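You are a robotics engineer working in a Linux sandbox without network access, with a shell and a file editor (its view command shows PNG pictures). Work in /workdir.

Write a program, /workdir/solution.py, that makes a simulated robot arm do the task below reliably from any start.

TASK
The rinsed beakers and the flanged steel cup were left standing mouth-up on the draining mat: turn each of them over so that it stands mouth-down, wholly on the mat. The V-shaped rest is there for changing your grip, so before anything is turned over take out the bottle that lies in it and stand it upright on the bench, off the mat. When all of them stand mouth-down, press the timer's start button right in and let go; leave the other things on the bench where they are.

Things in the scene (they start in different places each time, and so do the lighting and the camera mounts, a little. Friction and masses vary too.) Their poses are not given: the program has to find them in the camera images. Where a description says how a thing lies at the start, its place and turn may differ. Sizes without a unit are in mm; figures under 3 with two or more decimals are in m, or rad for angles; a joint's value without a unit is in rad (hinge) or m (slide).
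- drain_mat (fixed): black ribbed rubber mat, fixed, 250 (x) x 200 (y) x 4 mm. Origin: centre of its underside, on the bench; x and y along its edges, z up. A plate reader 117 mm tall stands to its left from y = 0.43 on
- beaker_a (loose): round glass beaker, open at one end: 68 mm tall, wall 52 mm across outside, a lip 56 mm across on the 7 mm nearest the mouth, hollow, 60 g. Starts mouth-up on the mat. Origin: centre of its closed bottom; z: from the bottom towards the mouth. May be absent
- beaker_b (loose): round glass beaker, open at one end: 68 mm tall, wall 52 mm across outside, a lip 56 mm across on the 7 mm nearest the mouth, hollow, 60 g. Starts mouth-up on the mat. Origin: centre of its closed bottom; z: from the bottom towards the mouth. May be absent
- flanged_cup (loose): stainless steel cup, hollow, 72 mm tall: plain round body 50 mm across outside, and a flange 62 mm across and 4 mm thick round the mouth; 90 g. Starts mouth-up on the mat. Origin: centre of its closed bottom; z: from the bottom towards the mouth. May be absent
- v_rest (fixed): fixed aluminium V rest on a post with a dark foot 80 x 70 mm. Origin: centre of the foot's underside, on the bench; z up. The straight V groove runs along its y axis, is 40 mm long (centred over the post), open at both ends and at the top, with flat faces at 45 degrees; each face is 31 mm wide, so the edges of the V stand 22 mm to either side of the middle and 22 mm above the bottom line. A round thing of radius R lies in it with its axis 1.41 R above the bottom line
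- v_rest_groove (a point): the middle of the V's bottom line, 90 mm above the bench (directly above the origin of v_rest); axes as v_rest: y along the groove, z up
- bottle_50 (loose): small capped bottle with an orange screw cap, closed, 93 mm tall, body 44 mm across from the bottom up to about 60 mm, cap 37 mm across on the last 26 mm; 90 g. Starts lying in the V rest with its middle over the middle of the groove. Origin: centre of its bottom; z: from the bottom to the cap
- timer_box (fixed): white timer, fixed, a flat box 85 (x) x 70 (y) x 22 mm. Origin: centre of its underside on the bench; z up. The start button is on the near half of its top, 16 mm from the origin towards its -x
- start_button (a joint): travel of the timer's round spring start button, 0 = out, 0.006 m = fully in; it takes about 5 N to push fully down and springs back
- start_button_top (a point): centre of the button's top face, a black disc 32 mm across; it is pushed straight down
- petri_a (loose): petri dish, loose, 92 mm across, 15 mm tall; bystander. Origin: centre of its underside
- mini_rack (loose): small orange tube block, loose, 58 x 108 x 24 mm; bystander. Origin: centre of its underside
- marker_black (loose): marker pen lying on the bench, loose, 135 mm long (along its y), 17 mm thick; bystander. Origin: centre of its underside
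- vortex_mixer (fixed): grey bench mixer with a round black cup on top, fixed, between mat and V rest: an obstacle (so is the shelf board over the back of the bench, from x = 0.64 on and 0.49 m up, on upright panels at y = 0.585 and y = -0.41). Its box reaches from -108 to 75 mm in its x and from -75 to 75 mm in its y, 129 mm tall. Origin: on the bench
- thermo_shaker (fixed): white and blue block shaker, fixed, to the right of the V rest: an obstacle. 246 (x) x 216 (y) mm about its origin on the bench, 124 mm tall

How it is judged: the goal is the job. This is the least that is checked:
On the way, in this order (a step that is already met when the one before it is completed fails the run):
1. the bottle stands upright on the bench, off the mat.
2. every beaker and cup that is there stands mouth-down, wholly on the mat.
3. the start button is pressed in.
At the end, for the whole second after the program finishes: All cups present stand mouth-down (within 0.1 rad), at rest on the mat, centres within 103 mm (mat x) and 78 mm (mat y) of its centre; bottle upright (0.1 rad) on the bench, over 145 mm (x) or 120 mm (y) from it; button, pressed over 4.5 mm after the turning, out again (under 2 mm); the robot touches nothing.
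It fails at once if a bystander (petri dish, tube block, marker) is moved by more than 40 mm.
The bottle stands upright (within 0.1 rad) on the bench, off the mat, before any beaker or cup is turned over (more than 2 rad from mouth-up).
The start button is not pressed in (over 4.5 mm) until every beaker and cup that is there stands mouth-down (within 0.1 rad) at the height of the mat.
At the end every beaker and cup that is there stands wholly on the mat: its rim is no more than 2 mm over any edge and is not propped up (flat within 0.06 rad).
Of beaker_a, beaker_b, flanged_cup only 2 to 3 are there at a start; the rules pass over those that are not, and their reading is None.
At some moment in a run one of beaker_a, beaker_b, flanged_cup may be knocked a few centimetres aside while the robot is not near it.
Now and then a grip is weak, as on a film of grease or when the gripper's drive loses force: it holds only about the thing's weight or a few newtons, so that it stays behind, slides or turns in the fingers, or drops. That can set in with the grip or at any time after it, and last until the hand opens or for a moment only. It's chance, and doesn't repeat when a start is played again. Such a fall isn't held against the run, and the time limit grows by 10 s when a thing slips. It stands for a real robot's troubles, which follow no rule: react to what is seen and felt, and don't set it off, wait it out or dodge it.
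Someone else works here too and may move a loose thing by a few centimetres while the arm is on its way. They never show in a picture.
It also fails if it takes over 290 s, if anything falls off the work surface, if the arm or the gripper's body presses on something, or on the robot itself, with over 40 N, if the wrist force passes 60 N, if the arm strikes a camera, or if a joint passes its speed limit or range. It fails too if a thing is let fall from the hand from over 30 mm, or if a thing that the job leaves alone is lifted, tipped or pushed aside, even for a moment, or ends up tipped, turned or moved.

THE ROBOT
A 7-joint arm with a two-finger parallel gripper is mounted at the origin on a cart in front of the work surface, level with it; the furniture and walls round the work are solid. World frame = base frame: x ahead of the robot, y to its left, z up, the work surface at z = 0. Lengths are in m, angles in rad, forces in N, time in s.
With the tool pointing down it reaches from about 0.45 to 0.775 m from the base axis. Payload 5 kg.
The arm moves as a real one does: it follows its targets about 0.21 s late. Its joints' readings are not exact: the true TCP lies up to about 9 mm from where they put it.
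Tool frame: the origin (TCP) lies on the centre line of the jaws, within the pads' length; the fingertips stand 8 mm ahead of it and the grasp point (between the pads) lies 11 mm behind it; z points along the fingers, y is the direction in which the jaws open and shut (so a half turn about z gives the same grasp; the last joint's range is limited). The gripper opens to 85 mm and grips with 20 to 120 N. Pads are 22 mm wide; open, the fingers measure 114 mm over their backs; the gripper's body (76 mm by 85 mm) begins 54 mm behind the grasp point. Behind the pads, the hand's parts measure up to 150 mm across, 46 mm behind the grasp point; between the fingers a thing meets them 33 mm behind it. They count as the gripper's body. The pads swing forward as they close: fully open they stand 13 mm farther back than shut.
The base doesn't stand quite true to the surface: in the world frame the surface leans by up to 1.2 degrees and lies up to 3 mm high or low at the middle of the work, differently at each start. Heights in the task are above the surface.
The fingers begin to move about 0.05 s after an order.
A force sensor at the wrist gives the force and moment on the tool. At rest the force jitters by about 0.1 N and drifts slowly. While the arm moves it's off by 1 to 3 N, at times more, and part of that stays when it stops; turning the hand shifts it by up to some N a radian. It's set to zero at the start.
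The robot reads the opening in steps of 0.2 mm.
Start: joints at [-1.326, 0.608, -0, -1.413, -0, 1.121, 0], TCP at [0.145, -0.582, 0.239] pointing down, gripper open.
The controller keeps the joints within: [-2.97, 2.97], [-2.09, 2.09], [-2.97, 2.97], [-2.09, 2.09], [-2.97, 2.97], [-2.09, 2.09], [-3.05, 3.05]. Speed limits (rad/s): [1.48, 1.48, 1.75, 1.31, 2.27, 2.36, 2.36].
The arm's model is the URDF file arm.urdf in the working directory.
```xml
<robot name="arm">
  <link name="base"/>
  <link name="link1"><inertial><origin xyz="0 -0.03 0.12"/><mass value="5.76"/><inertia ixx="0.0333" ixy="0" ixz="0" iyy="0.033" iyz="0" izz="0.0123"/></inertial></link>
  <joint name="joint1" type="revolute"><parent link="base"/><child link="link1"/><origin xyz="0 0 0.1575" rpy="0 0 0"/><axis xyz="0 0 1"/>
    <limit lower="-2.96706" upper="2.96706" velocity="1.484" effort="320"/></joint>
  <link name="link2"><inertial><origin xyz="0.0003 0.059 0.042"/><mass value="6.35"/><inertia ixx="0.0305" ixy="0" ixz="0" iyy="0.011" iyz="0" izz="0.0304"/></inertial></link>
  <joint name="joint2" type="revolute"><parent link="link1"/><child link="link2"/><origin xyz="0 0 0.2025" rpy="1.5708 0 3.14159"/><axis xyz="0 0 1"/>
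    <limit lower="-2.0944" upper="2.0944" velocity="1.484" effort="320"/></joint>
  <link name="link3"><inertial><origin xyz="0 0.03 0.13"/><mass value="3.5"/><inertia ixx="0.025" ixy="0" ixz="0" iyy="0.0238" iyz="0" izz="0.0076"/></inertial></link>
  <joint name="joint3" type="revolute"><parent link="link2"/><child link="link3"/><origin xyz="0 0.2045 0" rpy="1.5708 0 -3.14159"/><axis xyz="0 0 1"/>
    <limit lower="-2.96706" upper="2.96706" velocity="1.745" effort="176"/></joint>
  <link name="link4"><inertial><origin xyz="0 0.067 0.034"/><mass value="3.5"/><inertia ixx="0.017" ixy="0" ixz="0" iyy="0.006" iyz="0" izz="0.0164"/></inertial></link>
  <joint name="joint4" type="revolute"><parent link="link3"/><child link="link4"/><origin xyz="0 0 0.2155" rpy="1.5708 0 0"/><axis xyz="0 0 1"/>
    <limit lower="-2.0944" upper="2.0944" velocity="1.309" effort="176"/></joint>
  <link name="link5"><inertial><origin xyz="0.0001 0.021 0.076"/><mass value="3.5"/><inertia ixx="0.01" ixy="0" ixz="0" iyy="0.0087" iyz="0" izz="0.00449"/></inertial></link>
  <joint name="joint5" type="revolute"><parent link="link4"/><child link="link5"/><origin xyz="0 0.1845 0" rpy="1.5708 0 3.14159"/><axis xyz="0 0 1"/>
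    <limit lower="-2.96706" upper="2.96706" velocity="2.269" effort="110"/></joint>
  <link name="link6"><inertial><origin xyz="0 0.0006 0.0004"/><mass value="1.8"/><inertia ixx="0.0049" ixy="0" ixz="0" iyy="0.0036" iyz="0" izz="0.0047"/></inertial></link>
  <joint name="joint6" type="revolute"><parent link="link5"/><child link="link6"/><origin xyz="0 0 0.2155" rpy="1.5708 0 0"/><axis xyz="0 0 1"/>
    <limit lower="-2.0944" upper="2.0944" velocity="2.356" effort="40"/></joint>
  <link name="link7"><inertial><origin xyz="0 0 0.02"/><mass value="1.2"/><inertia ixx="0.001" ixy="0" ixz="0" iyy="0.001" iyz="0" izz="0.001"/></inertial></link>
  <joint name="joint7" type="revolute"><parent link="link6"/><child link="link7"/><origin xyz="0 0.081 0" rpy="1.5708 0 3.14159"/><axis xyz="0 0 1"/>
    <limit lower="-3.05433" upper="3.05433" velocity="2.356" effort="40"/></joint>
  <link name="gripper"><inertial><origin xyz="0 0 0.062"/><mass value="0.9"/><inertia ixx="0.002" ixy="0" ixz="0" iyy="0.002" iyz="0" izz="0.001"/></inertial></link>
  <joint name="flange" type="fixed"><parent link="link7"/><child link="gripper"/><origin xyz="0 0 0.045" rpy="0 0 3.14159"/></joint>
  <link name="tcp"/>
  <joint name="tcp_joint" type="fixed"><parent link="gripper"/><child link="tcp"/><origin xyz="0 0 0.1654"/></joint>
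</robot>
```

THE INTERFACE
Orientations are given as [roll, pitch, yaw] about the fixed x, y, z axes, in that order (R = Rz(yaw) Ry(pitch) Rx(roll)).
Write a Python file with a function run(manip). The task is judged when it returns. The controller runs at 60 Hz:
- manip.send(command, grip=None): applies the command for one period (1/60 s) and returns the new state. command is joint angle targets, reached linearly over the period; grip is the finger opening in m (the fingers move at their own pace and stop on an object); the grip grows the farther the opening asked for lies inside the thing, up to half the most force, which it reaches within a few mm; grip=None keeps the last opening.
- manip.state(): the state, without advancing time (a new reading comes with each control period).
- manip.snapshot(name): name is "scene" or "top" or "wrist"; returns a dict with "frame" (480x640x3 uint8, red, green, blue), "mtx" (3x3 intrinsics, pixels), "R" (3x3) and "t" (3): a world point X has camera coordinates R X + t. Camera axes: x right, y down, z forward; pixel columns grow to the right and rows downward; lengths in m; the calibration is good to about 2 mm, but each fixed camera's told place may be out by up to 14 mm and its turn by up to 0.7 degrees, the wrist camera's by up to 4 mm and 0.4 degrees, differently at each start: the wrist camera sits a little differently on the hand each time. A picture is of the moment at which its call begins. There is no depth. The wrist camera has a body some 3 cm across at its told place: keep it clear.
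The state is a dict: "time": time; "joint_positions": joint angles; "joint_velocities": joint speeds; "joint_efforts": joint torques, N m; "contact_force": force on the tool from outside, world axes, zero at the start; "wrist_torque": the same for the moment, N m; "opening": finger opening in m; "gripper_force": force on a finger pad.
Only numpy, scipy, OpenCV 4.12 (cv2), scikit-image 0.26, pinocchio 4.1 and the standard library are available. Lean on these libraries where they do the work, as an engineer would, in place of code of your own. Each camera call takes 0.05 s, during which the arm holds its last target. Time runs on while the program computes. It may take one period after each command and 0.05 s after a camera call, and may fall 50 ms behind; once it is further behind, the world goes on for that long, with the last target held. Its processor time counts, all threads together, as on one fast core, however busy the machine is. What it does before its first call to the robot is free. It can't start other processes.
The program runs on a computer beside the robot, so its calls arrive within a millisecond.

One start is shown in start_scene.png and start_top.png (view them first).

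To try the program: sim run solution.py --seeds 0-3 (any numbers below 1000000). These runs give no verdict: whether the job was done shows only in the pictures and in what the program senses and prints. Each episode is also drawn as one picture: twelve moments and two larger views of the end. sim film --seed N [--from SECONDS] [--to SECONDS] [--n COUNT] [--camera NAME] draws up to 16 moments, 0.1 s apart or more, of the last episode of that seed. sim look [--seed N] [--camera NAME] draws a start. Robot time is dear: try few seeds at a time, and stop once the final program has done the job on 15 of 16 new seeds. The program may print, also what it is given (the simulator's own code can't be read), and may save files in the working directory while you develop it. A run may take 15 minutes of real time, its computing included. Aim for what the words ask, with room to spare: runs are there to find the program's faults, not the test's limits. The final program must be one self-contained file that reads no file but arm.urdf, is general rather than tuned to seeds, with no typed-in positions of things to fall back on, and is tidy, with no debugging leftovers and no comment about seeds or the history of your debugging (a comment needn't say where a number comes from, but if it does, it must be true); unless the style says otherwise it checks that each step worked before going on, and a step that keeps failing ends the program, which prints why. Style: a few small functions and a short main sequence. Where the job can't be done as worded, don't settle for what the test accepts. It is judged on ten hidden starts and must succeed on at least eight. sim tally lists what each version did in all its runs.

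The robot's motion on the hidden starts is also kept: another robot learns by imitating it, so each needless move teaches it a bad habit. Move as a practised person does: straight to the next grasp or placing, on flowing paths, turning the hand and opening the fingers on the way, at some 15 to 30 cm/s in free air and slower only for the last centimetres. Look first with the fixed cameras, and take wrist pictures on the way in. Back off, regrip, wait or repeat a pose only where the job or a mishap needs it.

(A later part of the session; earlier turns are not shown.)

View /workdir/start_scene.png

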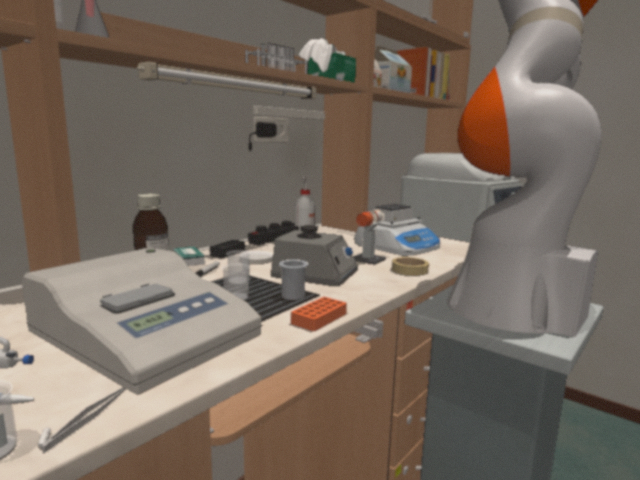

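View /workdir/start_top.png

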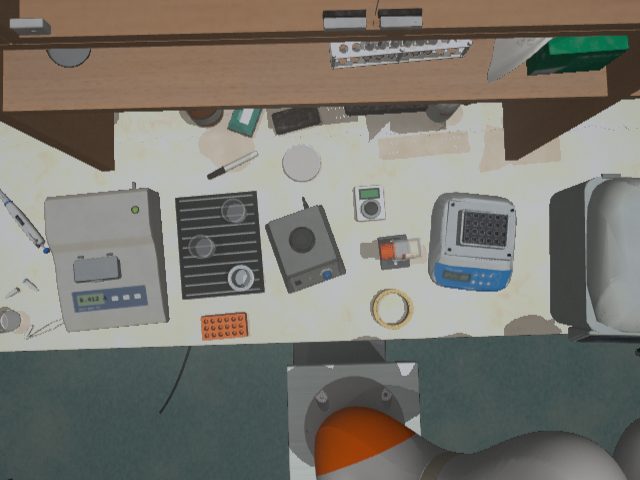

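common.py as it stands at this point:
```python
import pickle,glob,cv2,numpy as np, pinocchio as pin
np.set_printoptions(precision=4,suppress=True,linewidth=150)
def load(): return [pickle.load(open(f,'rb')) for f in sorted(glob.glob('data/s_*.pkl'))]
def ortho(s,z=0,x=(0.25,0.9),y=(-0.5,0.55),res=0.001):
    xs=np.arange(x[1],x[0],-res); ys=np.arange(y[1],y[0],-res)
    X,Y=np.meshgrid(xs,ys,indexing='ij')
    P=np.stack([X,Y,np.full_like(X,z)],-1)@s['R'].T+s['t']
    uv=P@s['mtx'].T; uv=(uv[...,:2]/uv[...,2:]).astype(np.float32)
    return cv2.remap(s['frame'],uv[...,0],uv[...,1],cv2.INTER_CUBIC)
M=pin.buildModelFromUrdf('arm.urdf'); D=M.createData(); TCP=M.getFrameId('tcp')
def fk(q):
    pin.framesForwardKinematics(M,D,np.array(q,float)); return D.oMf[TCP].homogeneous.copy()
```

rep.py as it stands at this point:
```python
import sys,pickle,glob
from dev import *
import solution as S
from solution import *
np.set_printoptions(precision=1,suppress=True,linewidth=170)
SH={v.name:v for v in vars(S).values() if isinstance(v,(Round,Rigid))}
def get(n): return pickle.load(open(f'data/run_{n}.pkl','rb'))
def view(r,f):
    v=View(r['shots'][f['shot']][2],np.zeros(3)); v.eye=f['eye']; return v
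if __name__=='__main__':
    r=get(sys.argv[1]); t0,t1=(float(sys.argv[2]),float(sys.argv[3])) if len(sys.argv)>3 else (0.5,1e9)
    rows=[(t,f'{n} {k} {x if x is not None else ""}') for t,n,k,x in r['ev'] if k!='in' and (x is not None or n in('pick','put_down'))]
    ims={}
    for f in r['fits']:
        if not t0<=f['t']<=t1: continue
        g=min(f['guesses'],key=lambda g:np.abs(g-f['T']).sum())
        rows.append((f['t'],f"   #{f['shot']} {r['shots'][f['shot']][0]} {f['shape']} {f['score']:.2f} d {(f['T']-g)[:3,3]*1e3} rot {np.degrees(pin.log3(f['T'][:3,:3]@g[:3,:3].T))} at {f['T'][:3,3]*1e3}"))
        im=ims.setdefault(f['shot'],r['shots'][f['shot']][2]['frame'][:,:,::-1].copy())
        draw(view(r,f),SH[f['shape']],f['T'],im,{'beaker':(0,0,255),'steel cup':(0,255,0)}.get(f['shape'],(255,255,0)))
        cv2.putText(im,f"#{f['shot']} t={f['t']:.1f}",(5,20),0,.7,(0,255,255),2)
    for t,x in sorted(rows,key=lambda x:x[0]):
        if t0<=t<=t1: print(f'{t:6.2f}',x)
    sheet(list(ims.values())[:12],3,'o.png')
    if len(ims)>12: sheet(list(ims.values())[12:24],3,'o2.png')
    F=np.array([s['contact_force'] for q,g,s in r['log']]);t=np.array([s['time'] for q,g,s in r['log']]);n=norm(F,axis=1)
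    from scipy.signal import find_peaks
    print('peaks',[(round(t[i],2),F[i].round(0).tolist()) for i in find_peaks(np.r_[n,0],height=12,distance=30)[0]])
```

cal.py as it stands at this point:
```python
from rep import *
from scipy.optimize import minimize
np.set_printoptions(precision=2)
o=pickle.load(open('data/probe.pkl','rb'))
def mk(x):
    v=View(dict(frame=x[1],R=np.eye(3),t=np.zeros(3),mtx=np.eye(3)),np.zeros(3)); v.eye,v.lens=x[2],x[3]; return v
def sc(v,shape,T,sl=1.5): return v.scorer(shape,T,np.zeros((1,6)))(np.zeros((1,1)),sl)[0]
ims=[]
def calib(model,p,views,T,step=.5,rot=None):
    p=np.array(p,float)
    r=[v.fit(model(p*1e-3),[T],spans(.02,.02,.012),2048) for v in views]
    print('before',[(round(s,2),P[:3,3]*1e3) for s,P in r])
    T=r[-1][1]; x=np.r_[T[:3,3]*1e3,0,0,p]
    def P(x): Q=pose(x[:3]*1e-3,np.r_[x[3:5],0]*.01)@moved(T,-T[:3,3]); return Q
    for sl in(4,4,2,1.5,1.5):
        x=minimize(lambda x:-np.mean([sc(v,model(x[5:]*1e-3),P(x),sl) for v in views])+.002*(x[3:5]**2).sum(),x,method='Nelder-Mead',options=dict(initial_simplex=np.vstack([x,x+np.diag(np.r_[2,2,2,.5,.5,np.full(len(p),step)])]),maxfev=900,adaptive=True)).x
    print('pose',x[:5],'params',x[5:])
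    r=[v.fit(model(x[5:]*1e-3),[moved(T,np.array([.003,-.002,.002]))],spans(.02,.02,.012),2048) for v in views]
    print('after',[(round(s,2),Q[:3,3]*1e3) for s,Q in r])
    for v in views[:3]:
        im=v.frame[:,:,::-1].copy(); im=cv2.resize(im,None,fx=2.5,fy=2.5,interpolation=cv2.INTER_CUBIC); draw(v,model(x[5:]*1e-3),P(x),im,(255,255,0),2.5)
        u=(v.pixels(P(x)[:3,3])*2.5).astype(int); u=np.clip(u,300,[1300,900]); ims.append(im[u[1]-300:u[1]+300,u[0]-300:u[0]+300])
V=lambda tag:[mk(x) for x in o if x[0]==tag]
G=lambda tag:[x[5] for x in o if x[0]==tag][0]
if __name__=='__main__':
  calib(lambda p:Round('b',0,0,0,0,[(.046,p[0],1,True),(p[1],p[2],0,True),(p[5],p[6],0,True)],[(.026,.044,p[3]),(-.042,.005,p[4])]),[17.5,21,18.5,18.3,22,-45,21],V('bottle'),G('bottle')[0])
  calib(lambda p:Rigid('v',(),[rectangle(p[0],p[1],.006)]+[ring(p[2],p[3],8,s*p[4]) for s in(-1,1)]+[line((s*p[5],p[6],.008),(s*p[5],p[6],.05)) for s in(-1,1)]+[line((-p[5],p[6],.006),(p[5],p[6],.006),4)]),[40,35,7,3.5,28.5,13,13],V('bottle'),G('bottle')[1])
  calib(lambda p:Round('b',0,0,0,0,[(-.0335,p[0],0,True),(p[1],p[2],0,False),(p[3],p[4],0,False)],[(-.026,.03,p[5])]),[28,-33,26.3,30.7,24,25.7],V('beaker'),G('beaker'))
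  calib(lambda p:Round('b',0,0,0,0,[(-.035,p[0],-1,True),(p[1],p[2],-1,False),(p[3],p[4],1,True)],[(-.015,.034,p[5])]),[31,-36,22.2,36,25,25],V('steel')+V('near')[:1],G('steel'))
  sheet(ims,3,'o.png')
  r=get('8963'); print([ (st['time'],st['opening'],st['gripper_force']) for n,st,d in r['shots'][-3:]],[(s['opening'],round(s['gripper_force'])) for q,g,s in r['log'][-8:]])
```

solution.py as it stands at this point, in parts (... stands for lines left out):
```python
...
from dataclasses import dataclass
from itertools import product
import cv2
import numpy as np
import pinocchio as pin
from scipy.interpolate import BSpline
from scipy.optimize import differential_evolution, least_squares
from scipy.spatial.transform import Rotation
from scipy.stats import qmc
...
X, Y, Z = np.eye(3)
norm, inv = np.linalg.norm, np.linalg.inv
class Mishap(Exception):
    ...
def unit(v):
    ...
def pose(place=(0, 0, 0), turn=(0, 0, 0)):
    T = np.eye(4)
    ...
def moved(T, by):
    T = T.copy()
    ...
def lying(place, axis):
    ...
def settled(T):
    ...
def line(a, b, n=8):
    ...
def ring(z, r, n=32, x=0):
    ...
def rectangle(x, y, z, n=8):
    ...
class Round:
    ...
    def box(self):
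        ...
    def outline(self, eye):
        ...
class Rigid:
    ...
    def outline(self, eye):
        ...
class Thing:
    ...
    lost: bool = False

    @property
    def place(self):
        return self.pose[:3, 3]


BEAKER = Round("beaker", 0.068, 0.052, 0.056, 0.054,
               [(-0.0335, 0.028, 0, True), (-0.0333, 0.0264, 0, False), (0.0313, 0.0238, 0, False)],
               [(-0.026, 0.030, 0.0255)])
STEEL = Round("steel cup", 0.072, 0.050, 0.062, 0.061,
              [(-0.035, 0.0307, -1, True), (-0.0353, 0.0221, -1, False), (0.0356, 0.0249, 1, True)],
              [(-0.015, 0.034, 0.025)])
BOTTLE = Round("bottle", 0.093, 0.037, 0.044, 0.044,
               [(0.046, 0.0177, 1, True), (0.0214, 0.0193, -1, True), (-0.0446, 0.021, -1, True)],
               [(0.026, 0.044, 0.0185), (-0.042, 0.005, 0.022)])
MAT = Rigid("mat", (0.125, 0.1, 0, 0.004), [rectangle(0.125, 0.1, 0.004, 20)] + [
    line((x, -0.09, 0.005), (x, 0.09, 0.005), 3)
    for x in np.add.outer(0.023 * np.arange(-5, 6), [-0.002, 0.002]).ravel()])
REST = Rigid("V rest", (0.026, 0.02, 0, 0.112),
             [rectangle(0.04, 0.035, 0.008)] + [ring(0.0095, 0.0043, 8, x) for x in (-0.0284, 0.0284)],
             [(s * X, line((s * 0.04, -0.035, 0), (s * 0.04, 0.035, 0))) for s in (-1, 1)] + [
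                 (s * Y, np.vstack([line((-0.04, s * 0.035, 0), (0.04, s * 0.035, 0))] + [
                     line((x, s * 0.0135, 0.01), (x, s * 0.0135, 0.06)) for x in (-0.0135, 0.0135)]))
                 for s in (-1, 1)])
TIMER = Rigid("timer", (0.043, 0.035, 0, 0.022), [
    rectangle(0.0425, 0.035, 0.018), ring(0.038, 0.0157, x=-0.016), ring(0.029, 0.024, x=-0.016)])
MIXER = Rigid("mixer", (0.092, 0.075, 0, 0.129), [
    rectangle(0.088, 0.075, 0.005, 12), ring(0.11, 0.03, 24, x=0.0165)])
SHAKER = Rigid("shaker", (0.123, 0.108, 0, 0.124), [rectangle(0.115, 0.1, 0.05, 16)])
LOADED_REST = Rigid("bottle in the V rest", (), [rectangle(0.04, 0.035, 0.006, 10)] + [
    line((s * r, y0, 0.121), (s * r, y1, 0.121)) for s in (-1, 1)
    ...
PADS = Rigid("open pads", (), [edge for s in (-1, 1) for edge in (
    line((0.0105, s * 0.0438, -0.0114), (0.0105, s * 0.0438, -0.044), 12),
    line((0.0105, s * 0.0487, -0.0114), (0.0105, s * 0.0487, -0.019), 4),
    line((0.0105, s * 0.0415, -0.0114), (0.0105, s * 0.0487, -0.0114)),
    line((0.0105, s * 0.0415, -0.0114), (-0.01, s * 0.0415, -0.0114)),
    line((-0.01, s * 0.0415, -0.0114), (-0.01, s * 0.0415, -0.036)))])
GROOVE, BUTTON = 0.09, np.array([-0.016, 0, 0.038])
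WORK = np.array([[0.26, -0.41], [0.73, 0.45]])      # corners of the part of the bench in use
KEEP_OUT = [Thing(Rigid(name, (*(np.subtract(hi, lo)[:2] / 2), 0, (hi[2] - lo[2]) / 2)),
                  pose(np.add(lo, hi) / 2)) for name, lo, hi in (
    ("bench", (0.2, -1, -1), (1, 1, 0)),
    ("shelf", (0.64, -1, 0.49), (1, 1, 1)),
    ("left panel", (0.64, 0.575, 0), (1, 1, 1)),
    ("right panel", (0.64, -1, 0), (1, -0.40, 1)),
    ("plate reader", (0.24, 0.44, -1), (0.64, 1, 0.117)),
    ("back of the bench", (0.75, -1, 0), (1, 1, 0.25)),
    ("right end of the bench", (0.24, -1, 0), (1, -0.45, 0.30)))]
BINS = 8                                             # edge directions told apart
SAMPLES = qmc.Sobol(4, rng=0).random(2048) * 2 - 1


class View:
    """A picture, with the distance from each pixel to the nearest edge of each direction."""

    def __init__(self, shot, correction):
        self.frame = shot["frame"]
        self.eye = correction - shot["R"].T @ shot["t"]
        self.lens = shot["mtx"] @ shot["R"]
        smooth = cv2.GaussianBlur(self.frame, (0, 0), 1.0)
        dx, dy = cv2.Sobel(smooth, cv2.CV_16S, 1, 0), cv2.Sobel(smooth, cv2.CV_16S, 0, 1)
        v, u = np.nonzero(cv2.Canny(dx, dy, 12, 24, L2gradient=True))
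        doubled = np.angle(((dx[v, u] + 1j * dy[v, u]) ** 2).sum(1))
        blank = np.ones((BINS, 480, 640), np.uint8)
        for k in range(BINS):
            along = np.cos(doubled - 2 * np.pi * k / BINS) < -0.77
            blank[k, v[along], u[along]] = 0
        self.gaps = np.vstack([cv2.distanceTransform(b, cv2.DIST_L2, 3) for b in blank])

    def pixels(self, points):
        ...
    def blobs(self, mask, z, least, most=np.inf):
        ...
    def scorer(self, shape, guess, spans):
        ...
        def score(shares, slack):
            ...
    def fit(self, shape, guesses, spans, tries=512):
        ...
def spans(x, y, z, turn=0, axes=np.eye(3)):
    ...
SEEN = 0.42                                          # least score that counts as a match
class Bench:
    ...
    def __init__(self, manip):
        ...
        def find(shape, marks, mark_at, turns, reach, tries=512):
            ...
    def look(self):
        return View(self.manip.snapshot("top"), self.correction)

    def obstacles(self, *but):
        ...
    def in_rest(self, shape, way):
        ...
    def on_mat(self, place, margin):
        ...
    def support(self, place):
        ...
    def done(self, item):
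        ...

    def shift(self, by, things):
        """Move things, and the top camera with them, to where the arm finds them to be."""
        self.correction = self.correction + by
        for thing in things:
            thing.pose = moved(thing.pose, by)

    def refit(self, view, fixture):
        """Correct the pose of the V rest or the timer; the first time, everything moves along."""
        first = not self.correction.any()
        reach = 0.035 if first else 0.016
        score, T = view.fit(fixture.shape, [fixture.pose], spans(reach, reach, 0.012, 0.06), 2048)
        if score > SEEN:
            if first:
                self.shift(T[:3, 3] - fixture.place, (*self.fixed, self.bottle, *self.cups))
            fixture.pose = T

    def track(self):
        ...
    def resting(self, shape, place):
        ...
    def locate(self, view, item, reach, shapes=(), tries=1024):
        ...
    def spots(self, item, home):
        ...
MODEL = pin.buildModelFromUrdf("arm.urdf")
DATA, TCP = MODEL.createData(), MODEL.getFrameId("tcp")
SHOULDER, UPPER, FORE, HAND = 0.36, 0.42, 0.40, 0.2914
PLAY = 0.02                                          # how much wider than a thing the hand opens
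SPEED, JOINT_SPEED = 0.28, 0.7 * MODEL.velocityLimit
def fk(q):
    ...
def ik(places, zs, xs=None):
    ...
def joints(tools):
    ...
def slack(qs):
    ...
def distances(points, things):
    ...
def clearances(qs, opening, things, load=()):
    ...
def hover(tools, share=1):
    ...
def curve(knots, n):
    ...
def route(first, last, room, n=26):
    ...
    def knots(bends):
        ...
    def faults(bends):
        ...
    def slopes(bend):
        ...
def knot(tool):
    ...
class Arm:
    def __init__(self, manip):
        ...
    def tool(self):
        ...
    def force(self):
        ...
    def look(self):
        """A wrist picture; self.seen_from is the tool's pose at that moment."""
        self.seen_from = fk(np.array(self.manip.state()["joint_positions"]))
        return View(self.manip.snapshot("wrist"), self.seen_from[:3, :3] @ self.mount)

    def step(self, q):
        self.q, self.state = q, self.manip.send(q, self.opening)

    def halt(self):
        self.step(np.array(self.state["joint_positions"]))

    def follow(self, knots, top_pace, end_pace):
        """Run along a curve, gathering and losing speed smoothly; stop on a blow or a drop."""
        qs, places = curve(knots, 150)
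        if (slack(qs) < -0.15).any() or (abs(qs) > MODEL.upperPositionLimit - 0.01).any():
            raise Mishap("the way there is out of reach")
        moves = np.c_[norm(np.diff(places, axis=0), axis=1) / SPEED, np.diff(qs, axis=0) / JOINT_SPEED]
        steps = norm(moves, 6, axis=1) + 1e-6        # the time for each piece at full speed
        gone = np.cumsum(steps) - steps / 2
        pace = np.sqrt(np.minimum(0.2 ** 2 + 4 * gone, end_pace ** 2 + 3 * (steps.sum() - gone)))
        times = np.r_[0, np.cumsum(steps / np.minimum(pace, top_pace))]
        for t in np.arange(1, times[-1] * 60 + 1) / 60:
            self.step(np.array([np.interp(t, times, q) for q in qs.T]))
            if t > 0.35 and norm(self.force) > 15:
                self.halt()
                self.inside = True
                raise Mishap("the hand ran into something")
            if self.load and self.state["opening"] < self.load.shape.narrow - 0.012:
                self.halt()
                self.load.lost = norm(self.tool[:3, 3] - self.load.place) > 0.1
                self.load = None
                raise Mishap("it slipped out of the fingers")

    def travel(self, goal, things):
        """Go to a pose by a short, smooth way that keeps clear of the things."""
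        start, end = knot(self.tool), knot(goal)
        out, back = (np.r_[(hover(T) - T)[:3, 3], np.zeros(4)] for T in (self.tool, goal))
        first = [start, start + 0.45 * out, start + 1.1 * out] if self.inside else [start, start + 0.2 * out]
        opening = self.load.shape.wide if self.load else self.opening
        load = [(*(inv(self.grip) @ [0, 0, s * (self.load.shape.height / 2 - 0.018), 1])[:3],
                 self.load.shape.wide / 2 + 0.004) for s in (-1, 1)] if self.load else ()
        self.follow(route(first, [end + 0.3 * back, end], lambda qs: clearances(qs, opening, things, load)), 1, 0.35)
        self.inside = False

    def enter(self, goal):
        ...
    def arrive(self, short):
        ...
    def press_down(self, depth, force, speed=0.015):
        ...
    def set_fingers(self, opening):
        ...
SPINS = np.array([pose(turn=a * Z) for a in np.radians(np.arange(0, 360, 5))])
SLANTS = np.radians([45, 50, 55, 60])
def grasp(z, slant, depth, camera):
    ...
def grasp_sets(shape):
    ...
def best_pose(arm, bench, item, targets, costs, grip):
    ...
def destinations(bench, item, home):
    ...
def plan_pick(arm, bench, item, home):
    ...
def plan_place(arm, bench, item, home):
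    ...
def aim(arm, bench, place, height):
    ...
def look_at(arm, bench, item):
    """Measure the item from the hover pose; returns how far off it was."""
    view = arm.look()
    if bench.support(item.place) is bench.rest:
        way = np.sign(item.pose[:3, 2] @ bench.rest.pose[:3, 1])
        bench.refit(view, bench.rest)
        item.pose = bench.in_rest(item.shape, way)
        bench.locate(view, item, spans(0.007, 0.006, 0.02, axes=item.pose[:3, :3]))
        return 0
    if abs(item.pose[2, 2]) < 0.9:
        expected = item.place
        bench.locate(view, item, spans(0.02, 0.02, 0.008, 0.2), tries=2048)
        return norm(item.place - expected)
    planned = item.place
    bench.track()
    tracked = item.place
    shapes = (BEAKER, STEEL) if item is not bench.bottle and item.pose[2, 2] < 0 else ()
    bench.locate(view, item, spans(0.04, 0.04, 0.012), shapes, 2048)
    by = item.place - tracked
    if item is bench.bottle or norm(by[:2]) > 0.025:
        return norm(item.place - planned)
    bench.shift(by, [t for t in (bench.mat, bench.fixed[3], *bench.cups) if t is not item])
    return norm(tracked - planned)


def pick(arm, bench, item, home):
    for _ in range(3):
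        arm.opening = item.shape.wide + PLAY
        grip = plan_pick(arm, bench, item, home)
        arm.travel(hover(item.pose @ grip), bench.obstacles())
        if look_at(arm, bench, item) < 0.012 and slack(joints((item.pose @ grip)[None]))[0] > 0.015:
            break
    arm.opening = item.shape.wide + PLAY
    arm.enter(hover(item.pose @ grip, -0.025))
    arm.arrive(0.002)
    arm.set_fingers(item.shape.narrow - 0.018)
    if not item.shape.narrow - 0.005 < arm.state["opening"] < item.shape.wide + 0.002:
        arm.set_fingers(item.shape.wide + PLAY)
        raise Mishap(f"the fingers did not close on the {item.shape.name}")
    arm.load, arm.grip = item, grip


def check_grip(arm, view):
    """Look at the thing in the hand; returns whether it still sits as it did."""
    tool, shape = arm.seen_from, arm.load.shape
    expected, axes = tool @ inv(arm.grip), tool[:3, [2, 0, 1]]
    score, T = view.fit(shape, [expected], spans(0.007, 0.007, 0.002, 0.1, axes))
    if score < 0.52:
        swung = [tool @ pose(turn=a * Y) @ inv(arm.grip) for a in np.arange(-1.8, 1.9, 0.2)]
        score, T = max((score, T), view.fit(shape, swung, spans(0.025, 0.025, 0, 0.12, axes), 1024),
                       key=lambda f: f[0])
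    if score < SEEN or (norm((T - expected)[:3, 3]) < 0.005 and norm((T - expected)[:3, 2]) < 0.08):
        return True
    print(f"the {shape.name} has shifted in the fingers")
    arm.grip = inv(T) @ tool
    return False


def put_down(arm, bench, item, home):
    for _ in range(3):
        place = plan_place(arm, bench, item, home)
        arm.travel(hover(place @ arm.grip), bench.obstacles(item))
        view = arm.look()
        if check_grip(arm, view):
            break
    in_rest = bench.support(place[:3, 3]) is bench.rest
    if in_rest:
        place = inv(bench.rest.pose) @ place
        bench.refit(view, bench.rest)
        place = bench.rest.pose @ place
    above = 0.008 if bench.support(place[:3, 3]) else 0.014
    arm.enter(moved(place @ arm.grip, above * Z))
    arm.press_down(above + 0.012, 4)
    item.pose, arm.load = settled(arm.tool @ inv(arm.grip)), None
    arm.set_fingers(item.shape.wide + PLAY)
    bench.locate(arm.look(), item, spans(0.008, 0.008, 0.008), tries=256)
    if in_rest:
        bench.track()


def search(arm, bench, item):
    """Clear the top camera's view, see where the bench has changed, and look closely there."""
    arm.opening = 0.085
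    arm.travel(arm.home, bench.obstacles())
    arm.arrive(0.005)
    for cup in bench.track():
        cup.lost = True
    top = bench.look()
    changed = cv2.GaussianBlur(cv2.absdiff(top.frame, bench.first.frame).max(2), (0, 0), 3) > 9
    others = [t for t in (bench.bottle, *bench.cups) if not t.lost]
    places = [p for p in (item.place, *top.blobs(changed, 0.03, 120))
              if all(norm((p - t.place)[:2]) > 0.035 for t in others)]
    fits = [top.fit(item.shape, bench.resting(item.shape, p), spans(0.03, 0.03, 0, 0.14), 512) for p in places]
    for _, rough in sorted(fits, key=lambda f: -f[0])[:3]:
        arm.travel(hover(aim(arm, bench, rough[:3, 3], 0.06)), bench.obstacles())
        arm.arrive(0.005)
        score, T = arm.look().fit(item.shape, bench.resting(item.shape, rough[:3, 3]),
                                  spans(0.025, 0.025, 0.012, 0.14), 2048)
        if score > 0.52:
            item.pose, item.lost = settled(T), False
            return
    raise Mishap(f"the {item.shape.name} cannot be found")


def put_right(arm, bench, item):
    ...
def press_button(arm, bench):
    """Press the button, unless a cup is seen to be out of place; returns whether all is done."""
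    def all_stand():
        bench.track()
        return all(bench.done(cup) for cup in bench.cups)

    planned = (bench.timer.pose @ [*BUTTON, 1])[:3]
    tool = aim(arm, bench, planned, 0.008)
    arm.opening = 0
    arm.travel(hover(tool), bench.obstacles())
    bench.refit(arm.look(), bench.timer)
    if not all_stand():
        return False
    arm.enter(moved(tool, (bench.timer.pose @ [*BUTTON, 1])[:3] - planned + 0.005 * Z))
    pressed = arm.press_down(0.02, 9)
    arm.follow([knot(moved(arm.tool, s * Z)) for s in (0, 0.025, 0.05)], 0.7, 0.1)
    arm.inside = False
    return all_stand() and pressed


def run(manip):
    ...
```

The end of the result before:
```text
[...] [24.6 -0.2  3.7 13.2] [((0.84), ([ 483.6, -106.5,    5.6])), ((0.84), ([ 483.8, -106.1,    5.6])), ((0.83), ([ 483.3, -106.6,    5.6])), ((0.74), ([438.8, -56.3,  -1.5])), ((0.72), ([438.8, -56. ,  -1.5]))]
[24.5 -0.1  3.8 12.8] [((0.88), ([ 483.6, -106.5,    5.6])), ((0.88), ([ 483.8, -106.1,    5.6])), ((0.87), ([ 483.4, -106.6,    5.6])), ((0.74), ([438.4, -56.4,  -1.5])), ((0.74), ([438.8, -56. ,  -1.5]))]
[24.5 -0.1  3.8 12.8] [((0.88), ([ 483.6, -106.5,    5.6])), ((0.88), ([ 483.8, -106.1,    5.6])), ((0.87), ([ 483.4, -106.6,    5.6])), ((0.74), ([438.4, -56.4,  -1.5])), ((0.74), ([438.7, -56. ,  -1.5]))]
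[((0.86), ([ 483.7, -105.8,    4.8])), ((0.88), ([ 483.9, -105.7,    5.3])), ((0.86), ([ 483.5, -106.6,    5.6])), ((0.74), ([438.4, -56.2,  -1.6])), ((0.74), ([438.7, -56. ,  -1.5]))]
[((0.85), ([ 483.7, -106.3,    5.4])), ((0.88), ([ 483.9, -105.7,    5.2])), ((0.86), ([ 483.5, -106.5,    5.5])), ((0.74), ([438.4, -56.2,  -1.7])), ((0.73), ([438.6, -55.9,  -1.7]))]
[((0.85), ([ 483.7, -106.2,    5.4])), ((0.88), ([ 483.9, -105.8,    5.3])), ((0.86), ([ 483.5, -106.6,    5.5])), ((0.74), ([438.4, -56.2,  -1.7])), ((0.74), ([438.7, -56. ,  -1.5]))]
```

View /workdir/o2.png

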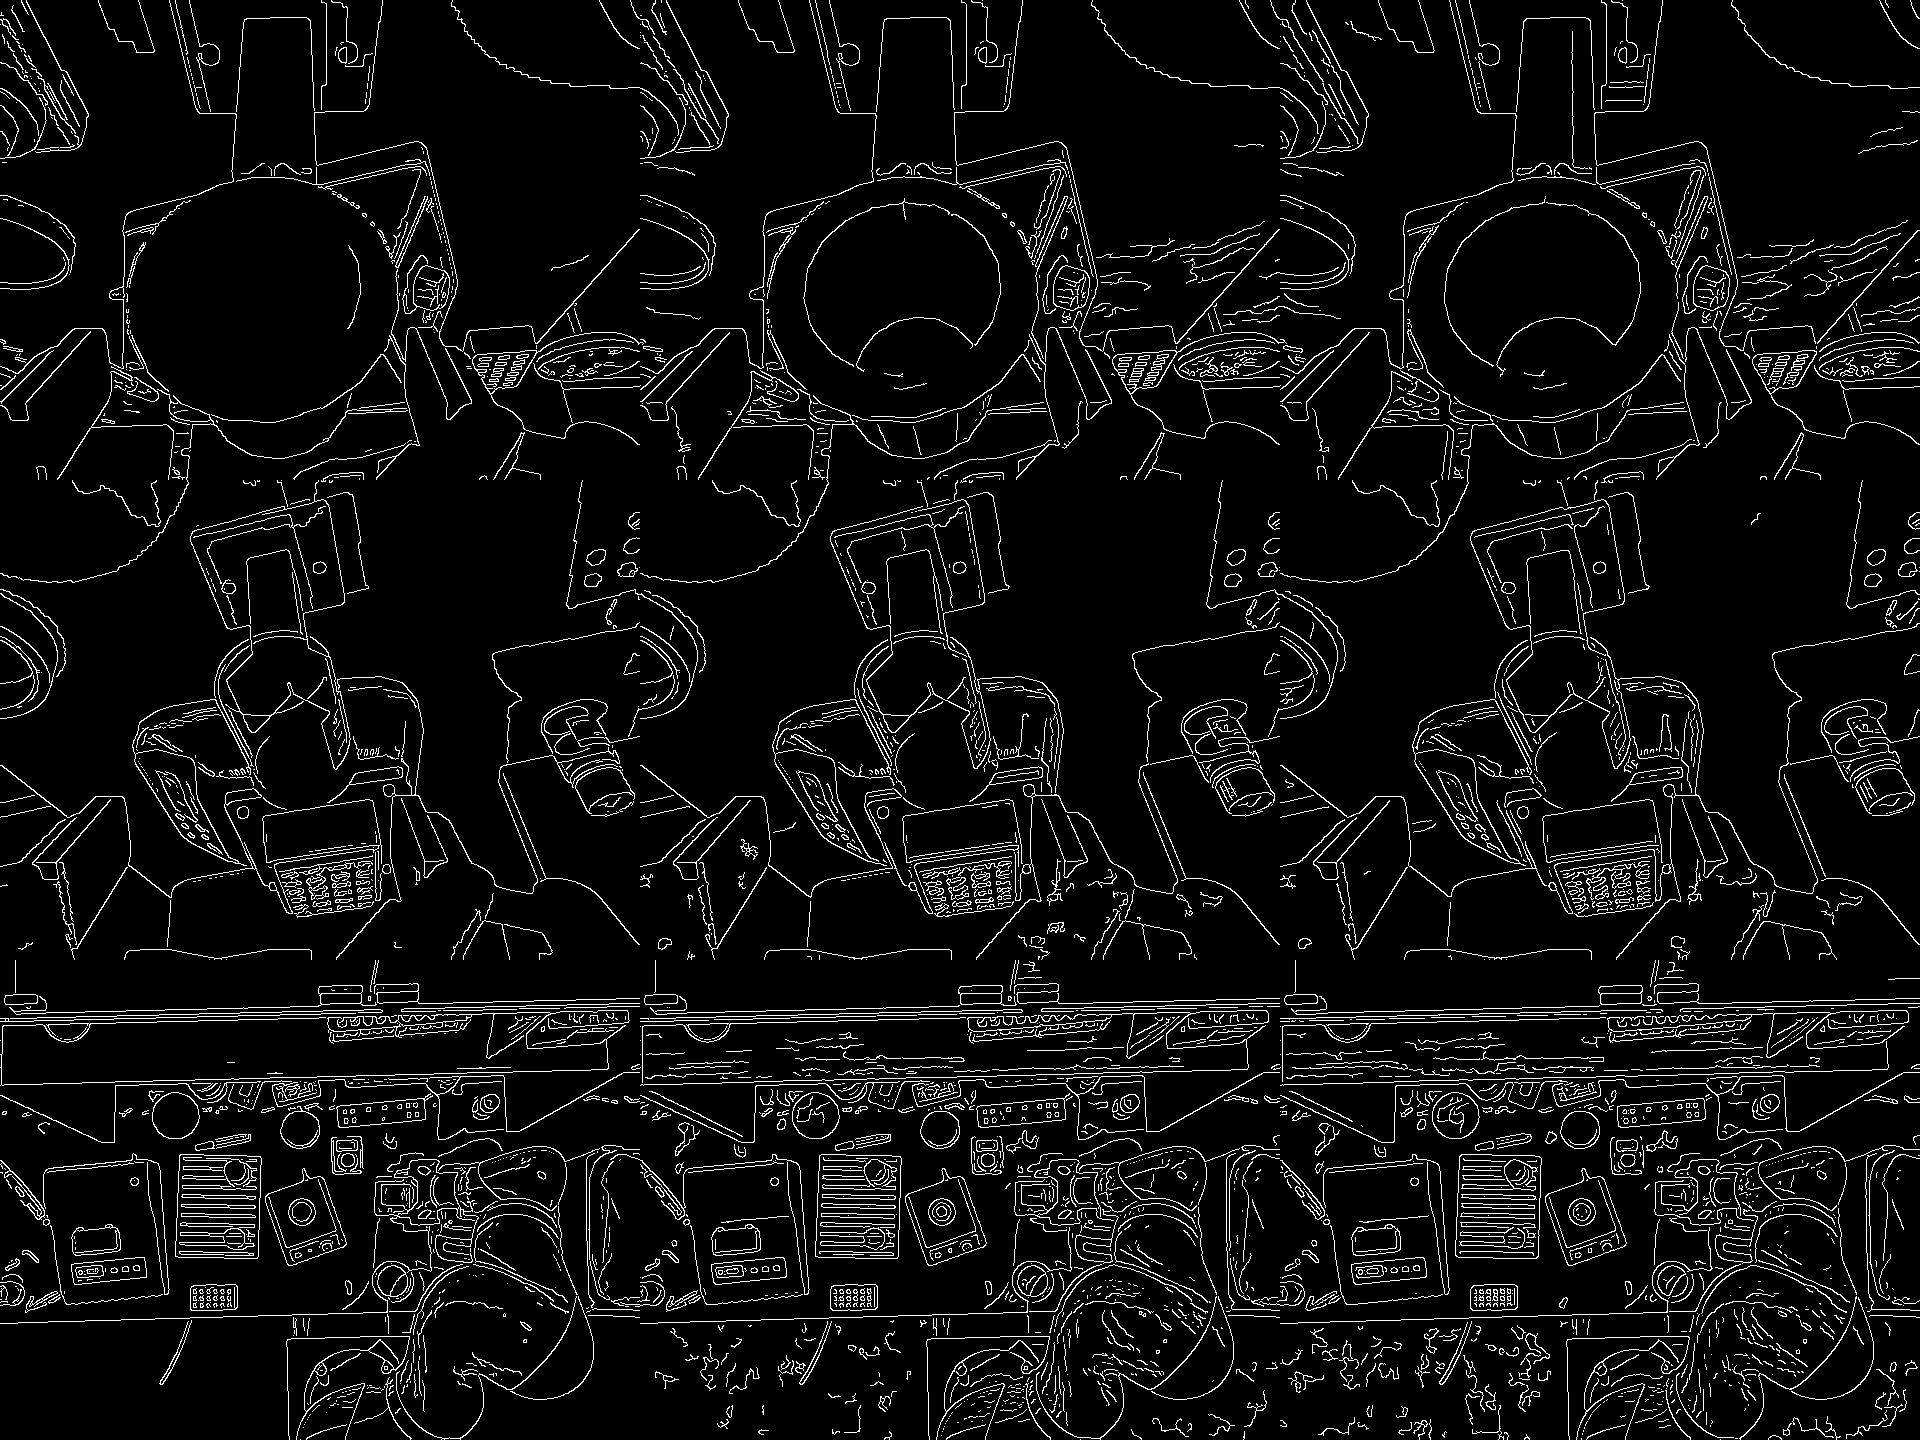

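```bash
cd /workdir; cat > ed.py <<'E'
class Ed:
    def __init__(s,f='solution.py'): s.f=f; s.s=open(f).read()
    def sub(s,a,b,new):
        i=s.s.index(a); j=s.s.index(b,i); s.s=s.s[:i]+new+s.s[j:]
    def rep(s,a,b):
        assert a in s.s,a
        s.s=s.s.replace(a,b)
    def save(s): open(s.f,'w').write(s.s)
E
python - <<'E'
from ed import Ed
e=Ed()
e.rep("def __init__(self, shot, correction):","def __init__(self, shot, correction, blur, contrast):")
e.sub("        smooth = cv2.GaussianBlur","        doubled =",'''        smooth = cv2.GaussianBlur(self.frame.astype(np.int16) * 8, (0, 0), blur)
        dx, dy = cv2.Sobel(smooth, cv2.CV_16S, 1, 0), cv2.Sobel(smooth, cv2.CV_16S, 0, 1)
        v, u = np.nonzero(cv2.Canny(dx, dy, 8 * contrast, 16 * contrast, L2gradient=True))
''')
e.rep('self.manip.snapshot("top"), self.correction)','self.manip.snapshot("top"), self.correction, 1.0, 14)')
e.rep("@ self.mount)\n","@ self.mount, 1.3, 6)\n")
e.rep("TIMER = Rigid(",'''WINGS = Rigid("empty V", (), [line((x, -0.018, 0.109), (x, 0.018, 0.109), 12) for x in (-0.0245, 0.0245)], [
    (s * Y, edge) for s, k in product((-1, 1), (-1, 1)) for edge in (
        line((k * 0.014, s * 0.02, 0.1002), (k * 0.023, s * 0.02, 0.1092), 6),
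        line((k * 0.0128, s * 0.013, 0.055), (k * 0.0128, s * 0.013, 0.08), 6),
        line((k * 0.002, -s * 0.02, 0.092), (k * 0.021, -s * 0.02, 0.111), 12))])
TIMER = Rigid(''')
e.rep("def refit(self, view, fixture):","def refit(self, view, fixture, shape):")
e.rep("view.fit(fixture.shape, [fixture.pose], spans(reach, reach, 0.012, 0.06), 2048)","view.fit(shape, [fixture.pose], spans(reach, reach, 0.012, 0.06 * first), 2048)")
e.rep("reach = 0.035 if first else 0.016","reach = 0.035 if first else 0.013")
e.rep("bench.refit(view, bench.rest)\n        item.pose","bench.refit(view, bench.rest, REST)\n        item.pose")
e.rep("bench.refit(view, bench.rest)\n","bench.refit(view, bench.rest, WINGS)\n")
e.rep("bench.refit(arm.look(), bench.timer)","bench.refit(arm.look(), bench.timer, TIMER)")
e.rep("def follow(self, knots, top_pace, end_pace):","def follow(self, knots, top_pace, end_pace, opening=None):")
e.rep('''            self.step(np.array([np.interp(t, times, q) for q in qs.T]))
''','''            self.step(np.array([np.interp(t, times, q) for q in qs.T]))
            if opening is not None and t > 0.35 * times[-1]:
                self.opening = opening
''')
e.rep('''def travel(self, goal, things):
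        """Go to a pose by a short, smooth way that keeps clear of the things."""''','''def travel(self, goal, things, opening=None):
        """Go to a pose by a short, smooth way clear of the things; set the fingers on the way."""''')
e.rep("opening = self.load.shape.wide if self.load else self.opening","span = self.load.shape.wide if self.load else max(self.opening, opening or 0)")
e.rep('''        self.follow(route(first, [end + 0.3 * back, end], lambda qs: clearances(qs, opening, things, load)), 1, 0.35)
''','''        way = route(first, [end + 0.3 * back, end], lambda qs: clearances(qs, span, things, load))
        self.follow(way, 1, 0.35, opening)
''')
e.rep('''        arm.opening = item.shape.wide + PLAY
        grip = plan_pick(arm, bench, item, home)
        arm.travel(hover(item.pose @ grip), bench.obstacles())
''','''        grip = plan_pick(arm, bench, item, home)
        arm.travel(hover(item.pose @ grip), bench.obstacles(), item.shape.wide + PLAY)
''')
e.rep('''    arm.opening = 0.085
    arm.travel(arm.home, bench.obstacles())''','''    arm.travel(arm.home, bench.obstacles(), 0.085)''')
e.rep('''    arm.opening = 0
    arm.travel(hover(tool), bench.obstacles())''','''    arm.travel(hover(tool), bench.obstacles(), 0)''')
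e.rep("aim(arm, bench, rough[:3, 3], 0.06)","aim(arm, bench, rough[:3, 3] * [1, 1, 0], 0.15)")
e.rep("spans(0.007, 0.007, 0.002, 0.1, axes)","spans(0.007, 0.007, 0.002, 0.14, axes)")
e.rep('''    if score < SEEN or (norm((T - expected)[:3, 3]) < 0.005 and norm((T - expected)[:3, 2]) < 0.08):
''','''    slid, turned = norm((T @ arm.grip - tool)[:3, 3]), norm((T - expected)[:3, 2])
    if score < SEEN or (slid < 0.005 and turned < 0.12):
''')
e.rep('''    above = 0.008 if bench.support(place[:3, 3]) else 0.014''','''    above = 0.005 if in_rest else 0.012 if item is bench.bottle else 0.008''')
e.rep("0.068, 0.052, 0.056, 0.054","0.068, 0.052, 0.056, 0.052")
e.save()
e=Ed('rep.py'); e.rep("v=View(r['shots'][f['shot']][2],np.zeros(3))","v=View(r['shots'][f['shot']][2],np.zeros(3),*((1.3,6) if r['shots'][f['shot']][0]=='wrist' else (1,14)))"); e.save()
E
cat > cal3.py <<'E'
from rep import *
from scipy.optimize import minimize
np.set_printoptions(precision=1)
R={n:get(n) for n in('5132','8963')}
def sc(v,shape,T,sl=1.5): return v.scorer(shape,T,np.zeros((1,6)))(np.zeros((1,1)),sl)[0]
J=[(n,f) for n in R for f in R[n]['fits'] if f['shape']=='beaker' and (n,f['shot']) in [('5132',k) for k in(18,19,20,26,27,28,25,30)]+[('8963',k) for k in(11,12,13,18)] and f['T'][2,2]>-.5 and f['score']>.45]
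V=[view(R[n],f) for n,f in J]; Ts=[f['T'] for n,f in J]
def mk(p,var):
    rings=[(-.0335,.028,0,True),(p[0],p[1],1,True)]+([(p[2],p[3],0,False)] if var else [])
    return Round('beaker',0,0,0,0,rings,[(-.026,.03,p[4])])
for var in(1,0):
  p=np.array([33,25.5,31.3,23.8,25.8])
  for it in range(4):
    r=[v.fit(mk(p*1e-3,var),[T],spans(.007,.007,.006*(R[n]['shots'][f['shot']][0]=='wrist')),1024) for v,T,(n,f) in zip(V,Ts,J)]
    p=minimize(lambda p:-np.mean([sc(v,mk(p*1e-3,var),T) for v,(s,T) in zip(V,r)]),p,method='Nelder-Mead',options=dict(initial_simplex=np.vstack([p,p+.5*np.eye(5)]))).x
  print(p)
  for (n,f),(s,T) in zip(J,r): print(n,f['shot'],'%.2f %.2f'%(f['score'],s),(T-f['guesses'][0])[:3,3]*1e3,T[:3,3]*1e3)
f=R['5132']['fits'][0]; 
for n in R:
    f=R[n]['fits'][0]; print(f['score'],(f['T']-f['guesses'][0])[:3,3]*1e3); s,T=view(R[n],f).fit(PADS,f['guesses'],f['spans']); print(s,(T-f['guesses'][0])[:3,3]*1e3)
from common import load
print([round(View(d['wrist'],np.zeros(3),1.3,6).fit(PADS,f['guesses'],f['spans'])[0],2) for d in load()])
E
OMP_NUM_THREADS=1 python cal3.py | sed 's/np.float64//g;s/array//g'
```

```text
[33.4 25.  31.7 23.9 25.7]
5132 18 0.48 0.54 [ 1.4  2.4 -2.5] [ 483.9 -103.1  133.3]
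5132 19 0.63 0.56 [ 3.5 -2.9 -3.4] [369.9 294.6 122.4]
5132 20 0.59 0.61 [ 3.  -2.  -4.8] [397.9 269.9  41.3]
5132 25 0.60 0.63 [-1.3  2.   0. ] [400.6 268.2  41. ]
5132 26 0.56 0.57 [ 1.4 -0.2 -3. ] [ 483.7 -105.6  132.9]
5132 27 0.62 0.55 [-0.7  0.8  1.1] [478.5 308.3 127.8]
5132 28 0.60 0.60 [-0.3  0.6 -1.4] [483.5 363.8  38.4]
5132 30 0.60 0.63 [0.1 0.1 0. ] [400.6 268.2  41. ]
8963 11 0.57 0.57 [-2.5 -0.4 -2. ] [437.7 -56.2 125.1]
8963 12 0.62 0.55 [ 0.4  0.4 -1.7] [516.1 301.9 124. ]
8963 13 0.54 0.56 [ 0.6 -2.3 -5.7] [532.9 261.1  34.8]
8963 18 0.58 0.63 [ 0.2 -0.1  0. ] [530.7 266.7  35.1]
[33.  25.4 31.6 24.7 25.7]
5132 18 0.48 0.57 [ 1.4  2.3 -2.5] [ 483.9 -103.2  133.3]
5132 19 0.63 0.58 [ 2.2 -2.7 -5.8] [368.7 294.8 120. ]
5132 20 0.59 0.65 [ 3.  -2.  -4.8] [397.9 269.9  41.4]
5132 25 0.60 0.60 [-1.5  3.4  0. ] [400.3 269.6  41. ]
5132 26 0.56 0.56 [ 1.4 -6.3 -6.3] [ 483.7 -111.7  129.6]
5132 27 0.62 0.66 [-0.5  0.4 -2.7] [478.7 307.9 123.9]
5132 28 0.60 0.61 [-0.3  0.2 -4.9] [483.4 363.5  34.9]
5132 30 0.60 0.60 [-0.1  1.4  0. ] [400.3 269.6  41. ]
8963 11 0.57 0.61 [-2.5 -0.3 -2. ] [437.7 -56.1 125.1]
8963 12 0.62 0.54 [ 0.4  0.5 -2.3] [516.1 301.9 123.4]
8963 13 0.54 0.57 [ 0.9 -2.6 -6.6] [533.2 260.8  33.8]
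8963 18 0.58 0.61 [0.3 0.9 0. ] [530.8 267.7  35.1]
0.7604437227356419 [-0.  -1.3 -4.3]
0.7637971961107736 [-0.  -1.3 -4.3]
0.7769176778769837 [-0.2 -1.1  0.5]
0.7785807764176008 [-0.2 -1.   0.5]
[(0.76), (0.73), (0.76), (0.78), (0.76), (0.75), (0.76), (0.74), (0.75), (0.78), (0.76), (0.76), (0.76), (0.76), (0.78), (0.76), (0.75), (0.73), (0.8), (0.73)]
```

```bash
cd /workdir; python - <<'E'
from ed import Ed
e=Ed()
e.rep("[(-0.0335, 0.028, 0, True), (-0.0333, 0.0264, 0, False), (0.0313, 0.0238, 0, False)],","[(-0.0335, 0.028, 0, True), (-0.0333, 0.0264, -1, False), (0.0313, 0.0238, 0, False),\n                (0.0334, 0.025, 1, False)],")
e.save()
E
OMP_NUM_THREADS=1 python t_plan.py 0 20 | cut -c1-120 | head -20; sim run devrun.py --seeds 3-6
```

```text
total 34s [ 0.47  -0.108] 0.28 2 [(11, 'goal', ''), (13, 'goal', ''), (19, 'goal', '')]
total 30s [ 0.444 -0.05 ] -0.06 2 [(20, 'goal', ''), (22, 'mixer', 'place'), (23, 'goal', '')]
total 32s [ 0.546 -0.104] 0.24 2 [(16, 'goal', ''), (19, 'right panel', 'place'), (20, 'shelf', 'place')]
total 41s [ 0.438 -0.06 ] -0.01 3 [(7, 'goal', ''), (10, 'goal', ''), (13, 'goal', '')]
total 44s [ 0.469 -0.092] -0.04 3 [(7, 'goal', ''), (14, 'goal', ''), (16, 'goal', '')]
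total 45s [ 0.532 -0.107] 0.28 3 [(6, 'goal', ''), (7, 'goal', ''), (9, 'goal', '')]
total 46s [ 0.485 -0.12 ] -0.41 3 [(11, 'goal', ''), (20, 'goal', ''), (21, 'shelf', 'pick')]
total 44s [ 0.507 -0.104] -0.51 3 [(10, 'goal', ''), (17, 'goal', ''), (18, 'shelf', 'pick')]
total 33s [ 0.48  -0.119] -0.37 2 [(21, 'goal', ''), (21, 'goal', ''), (23, 'goal', '')]
total 43s [ 0.484 -0.056] 0.47 3 [(8, 'goal', ''), (13, 'goal', ''), (13, 'goal', '')]
total 40s [ 0.419 -0.061] 0.18 3 [(8, 'goal', ''), (13, 'goal', ''), (13, 'goal', '')]
total 33s [ 0.538 -0.121] -0.16 2 [(9, 'goal', ''), (15, 'goal', ''), (16, 'goal', '')]
total 33s [ 0.424 -0.071] 0.38 2 [(13, 'goal', ''), (19, 'goal', ''), (20, 'goal', '')]
total 44s [ 0.488 -0.057] -0.01 3 [(10, 'goal', ''), (16, 'goal', ''), (17, 'goal', '')]
total 46s [ 0.536 -0.106] -0.03 3 [(10, 'goal', ''), (11, 'goal', ''), (20, 'goal', '')]
total 43s [ 0.46  -0.077] 0.41 3 [(7, 'goal', ''), (7, 'goal', ''), (17, 'goal', '')]
total 42s [ 0.425 -0.056] 0.18 3 [(8, 'goal', ''), (12, 'goal', ''), (15, 'goal', '')]
total 29s [ 0.46  -0.043] 0.14 2 [(22, 'goal', ''), (23, 'goal', ''), (24, 'goal', '')]
total 43s [ 0.497 -0.034] 0.4 3 [(7, 'goal', ''), (12, 'goal', ''), (14, 'goal', '')]
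total 44s [ 0.511 -0.091] 0.22 3 [(9, 'goal', ''), (10, 'goal', ''), (14, 'goal', '')]
seed 3: ran (71.57 s, 1.32 s of it while the program computed)
  peaks (forces smoothed over 0.04 s; joint_speed as a share of its limit): {'wrist_N': 43.61, 'joint_speed': 0.7}; upsets: ['flanged_cup knocked at 46.3 s']
  printed:
    the bottle has shifted in the fingers
    the beaker has shifted in the fingers
    the beaker has shifted in the fingers
    the beaker has shifted in the fingers
    saved 8963
seed 4: ran (62.18 s, 0.65 s of it while the program computed)
  peaks (forces smoothed over 0.04 s; joint_speed as a share of its limit): {'wrist_N': 27.57, 'joint_speed': 0.7}
  printed:
    saved 5132
seed 5: ran (64.94 s, 0.86 s of it while the program computed)
  peaks (forces smoothed over 0.04 s; joint_speed as a share of its limit): {'wrist_N': 28.21, 'joint_speed': 0.69}; upsets: ['flanged_cup knocked at 59.9 s']
  printed:
    saved 2367
seed 6: ran (63.99 s, 0.78 s of it while the program computed)
  peaks (forces smoothed over 0.04 s; joint_speed as a share of its limit): {'wrist_N': 26.73, 'joint_speed': 0.7}; upsets: ['beaker_a knocked at 28.2 s']
  printed:
    the beaker has shifted in the fingers
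    saved 2804
seed 3 drawn, picture: /workdir/pics/film_34_3.png
seed 4 drawn, picture: /workdir/pics/film_34_4.png
seed 5 drawn, picture: /workdir/pics/film_34_5.png
seed 6 drawn, picture: /workdir/pics/film_34_6.png
4 run
```

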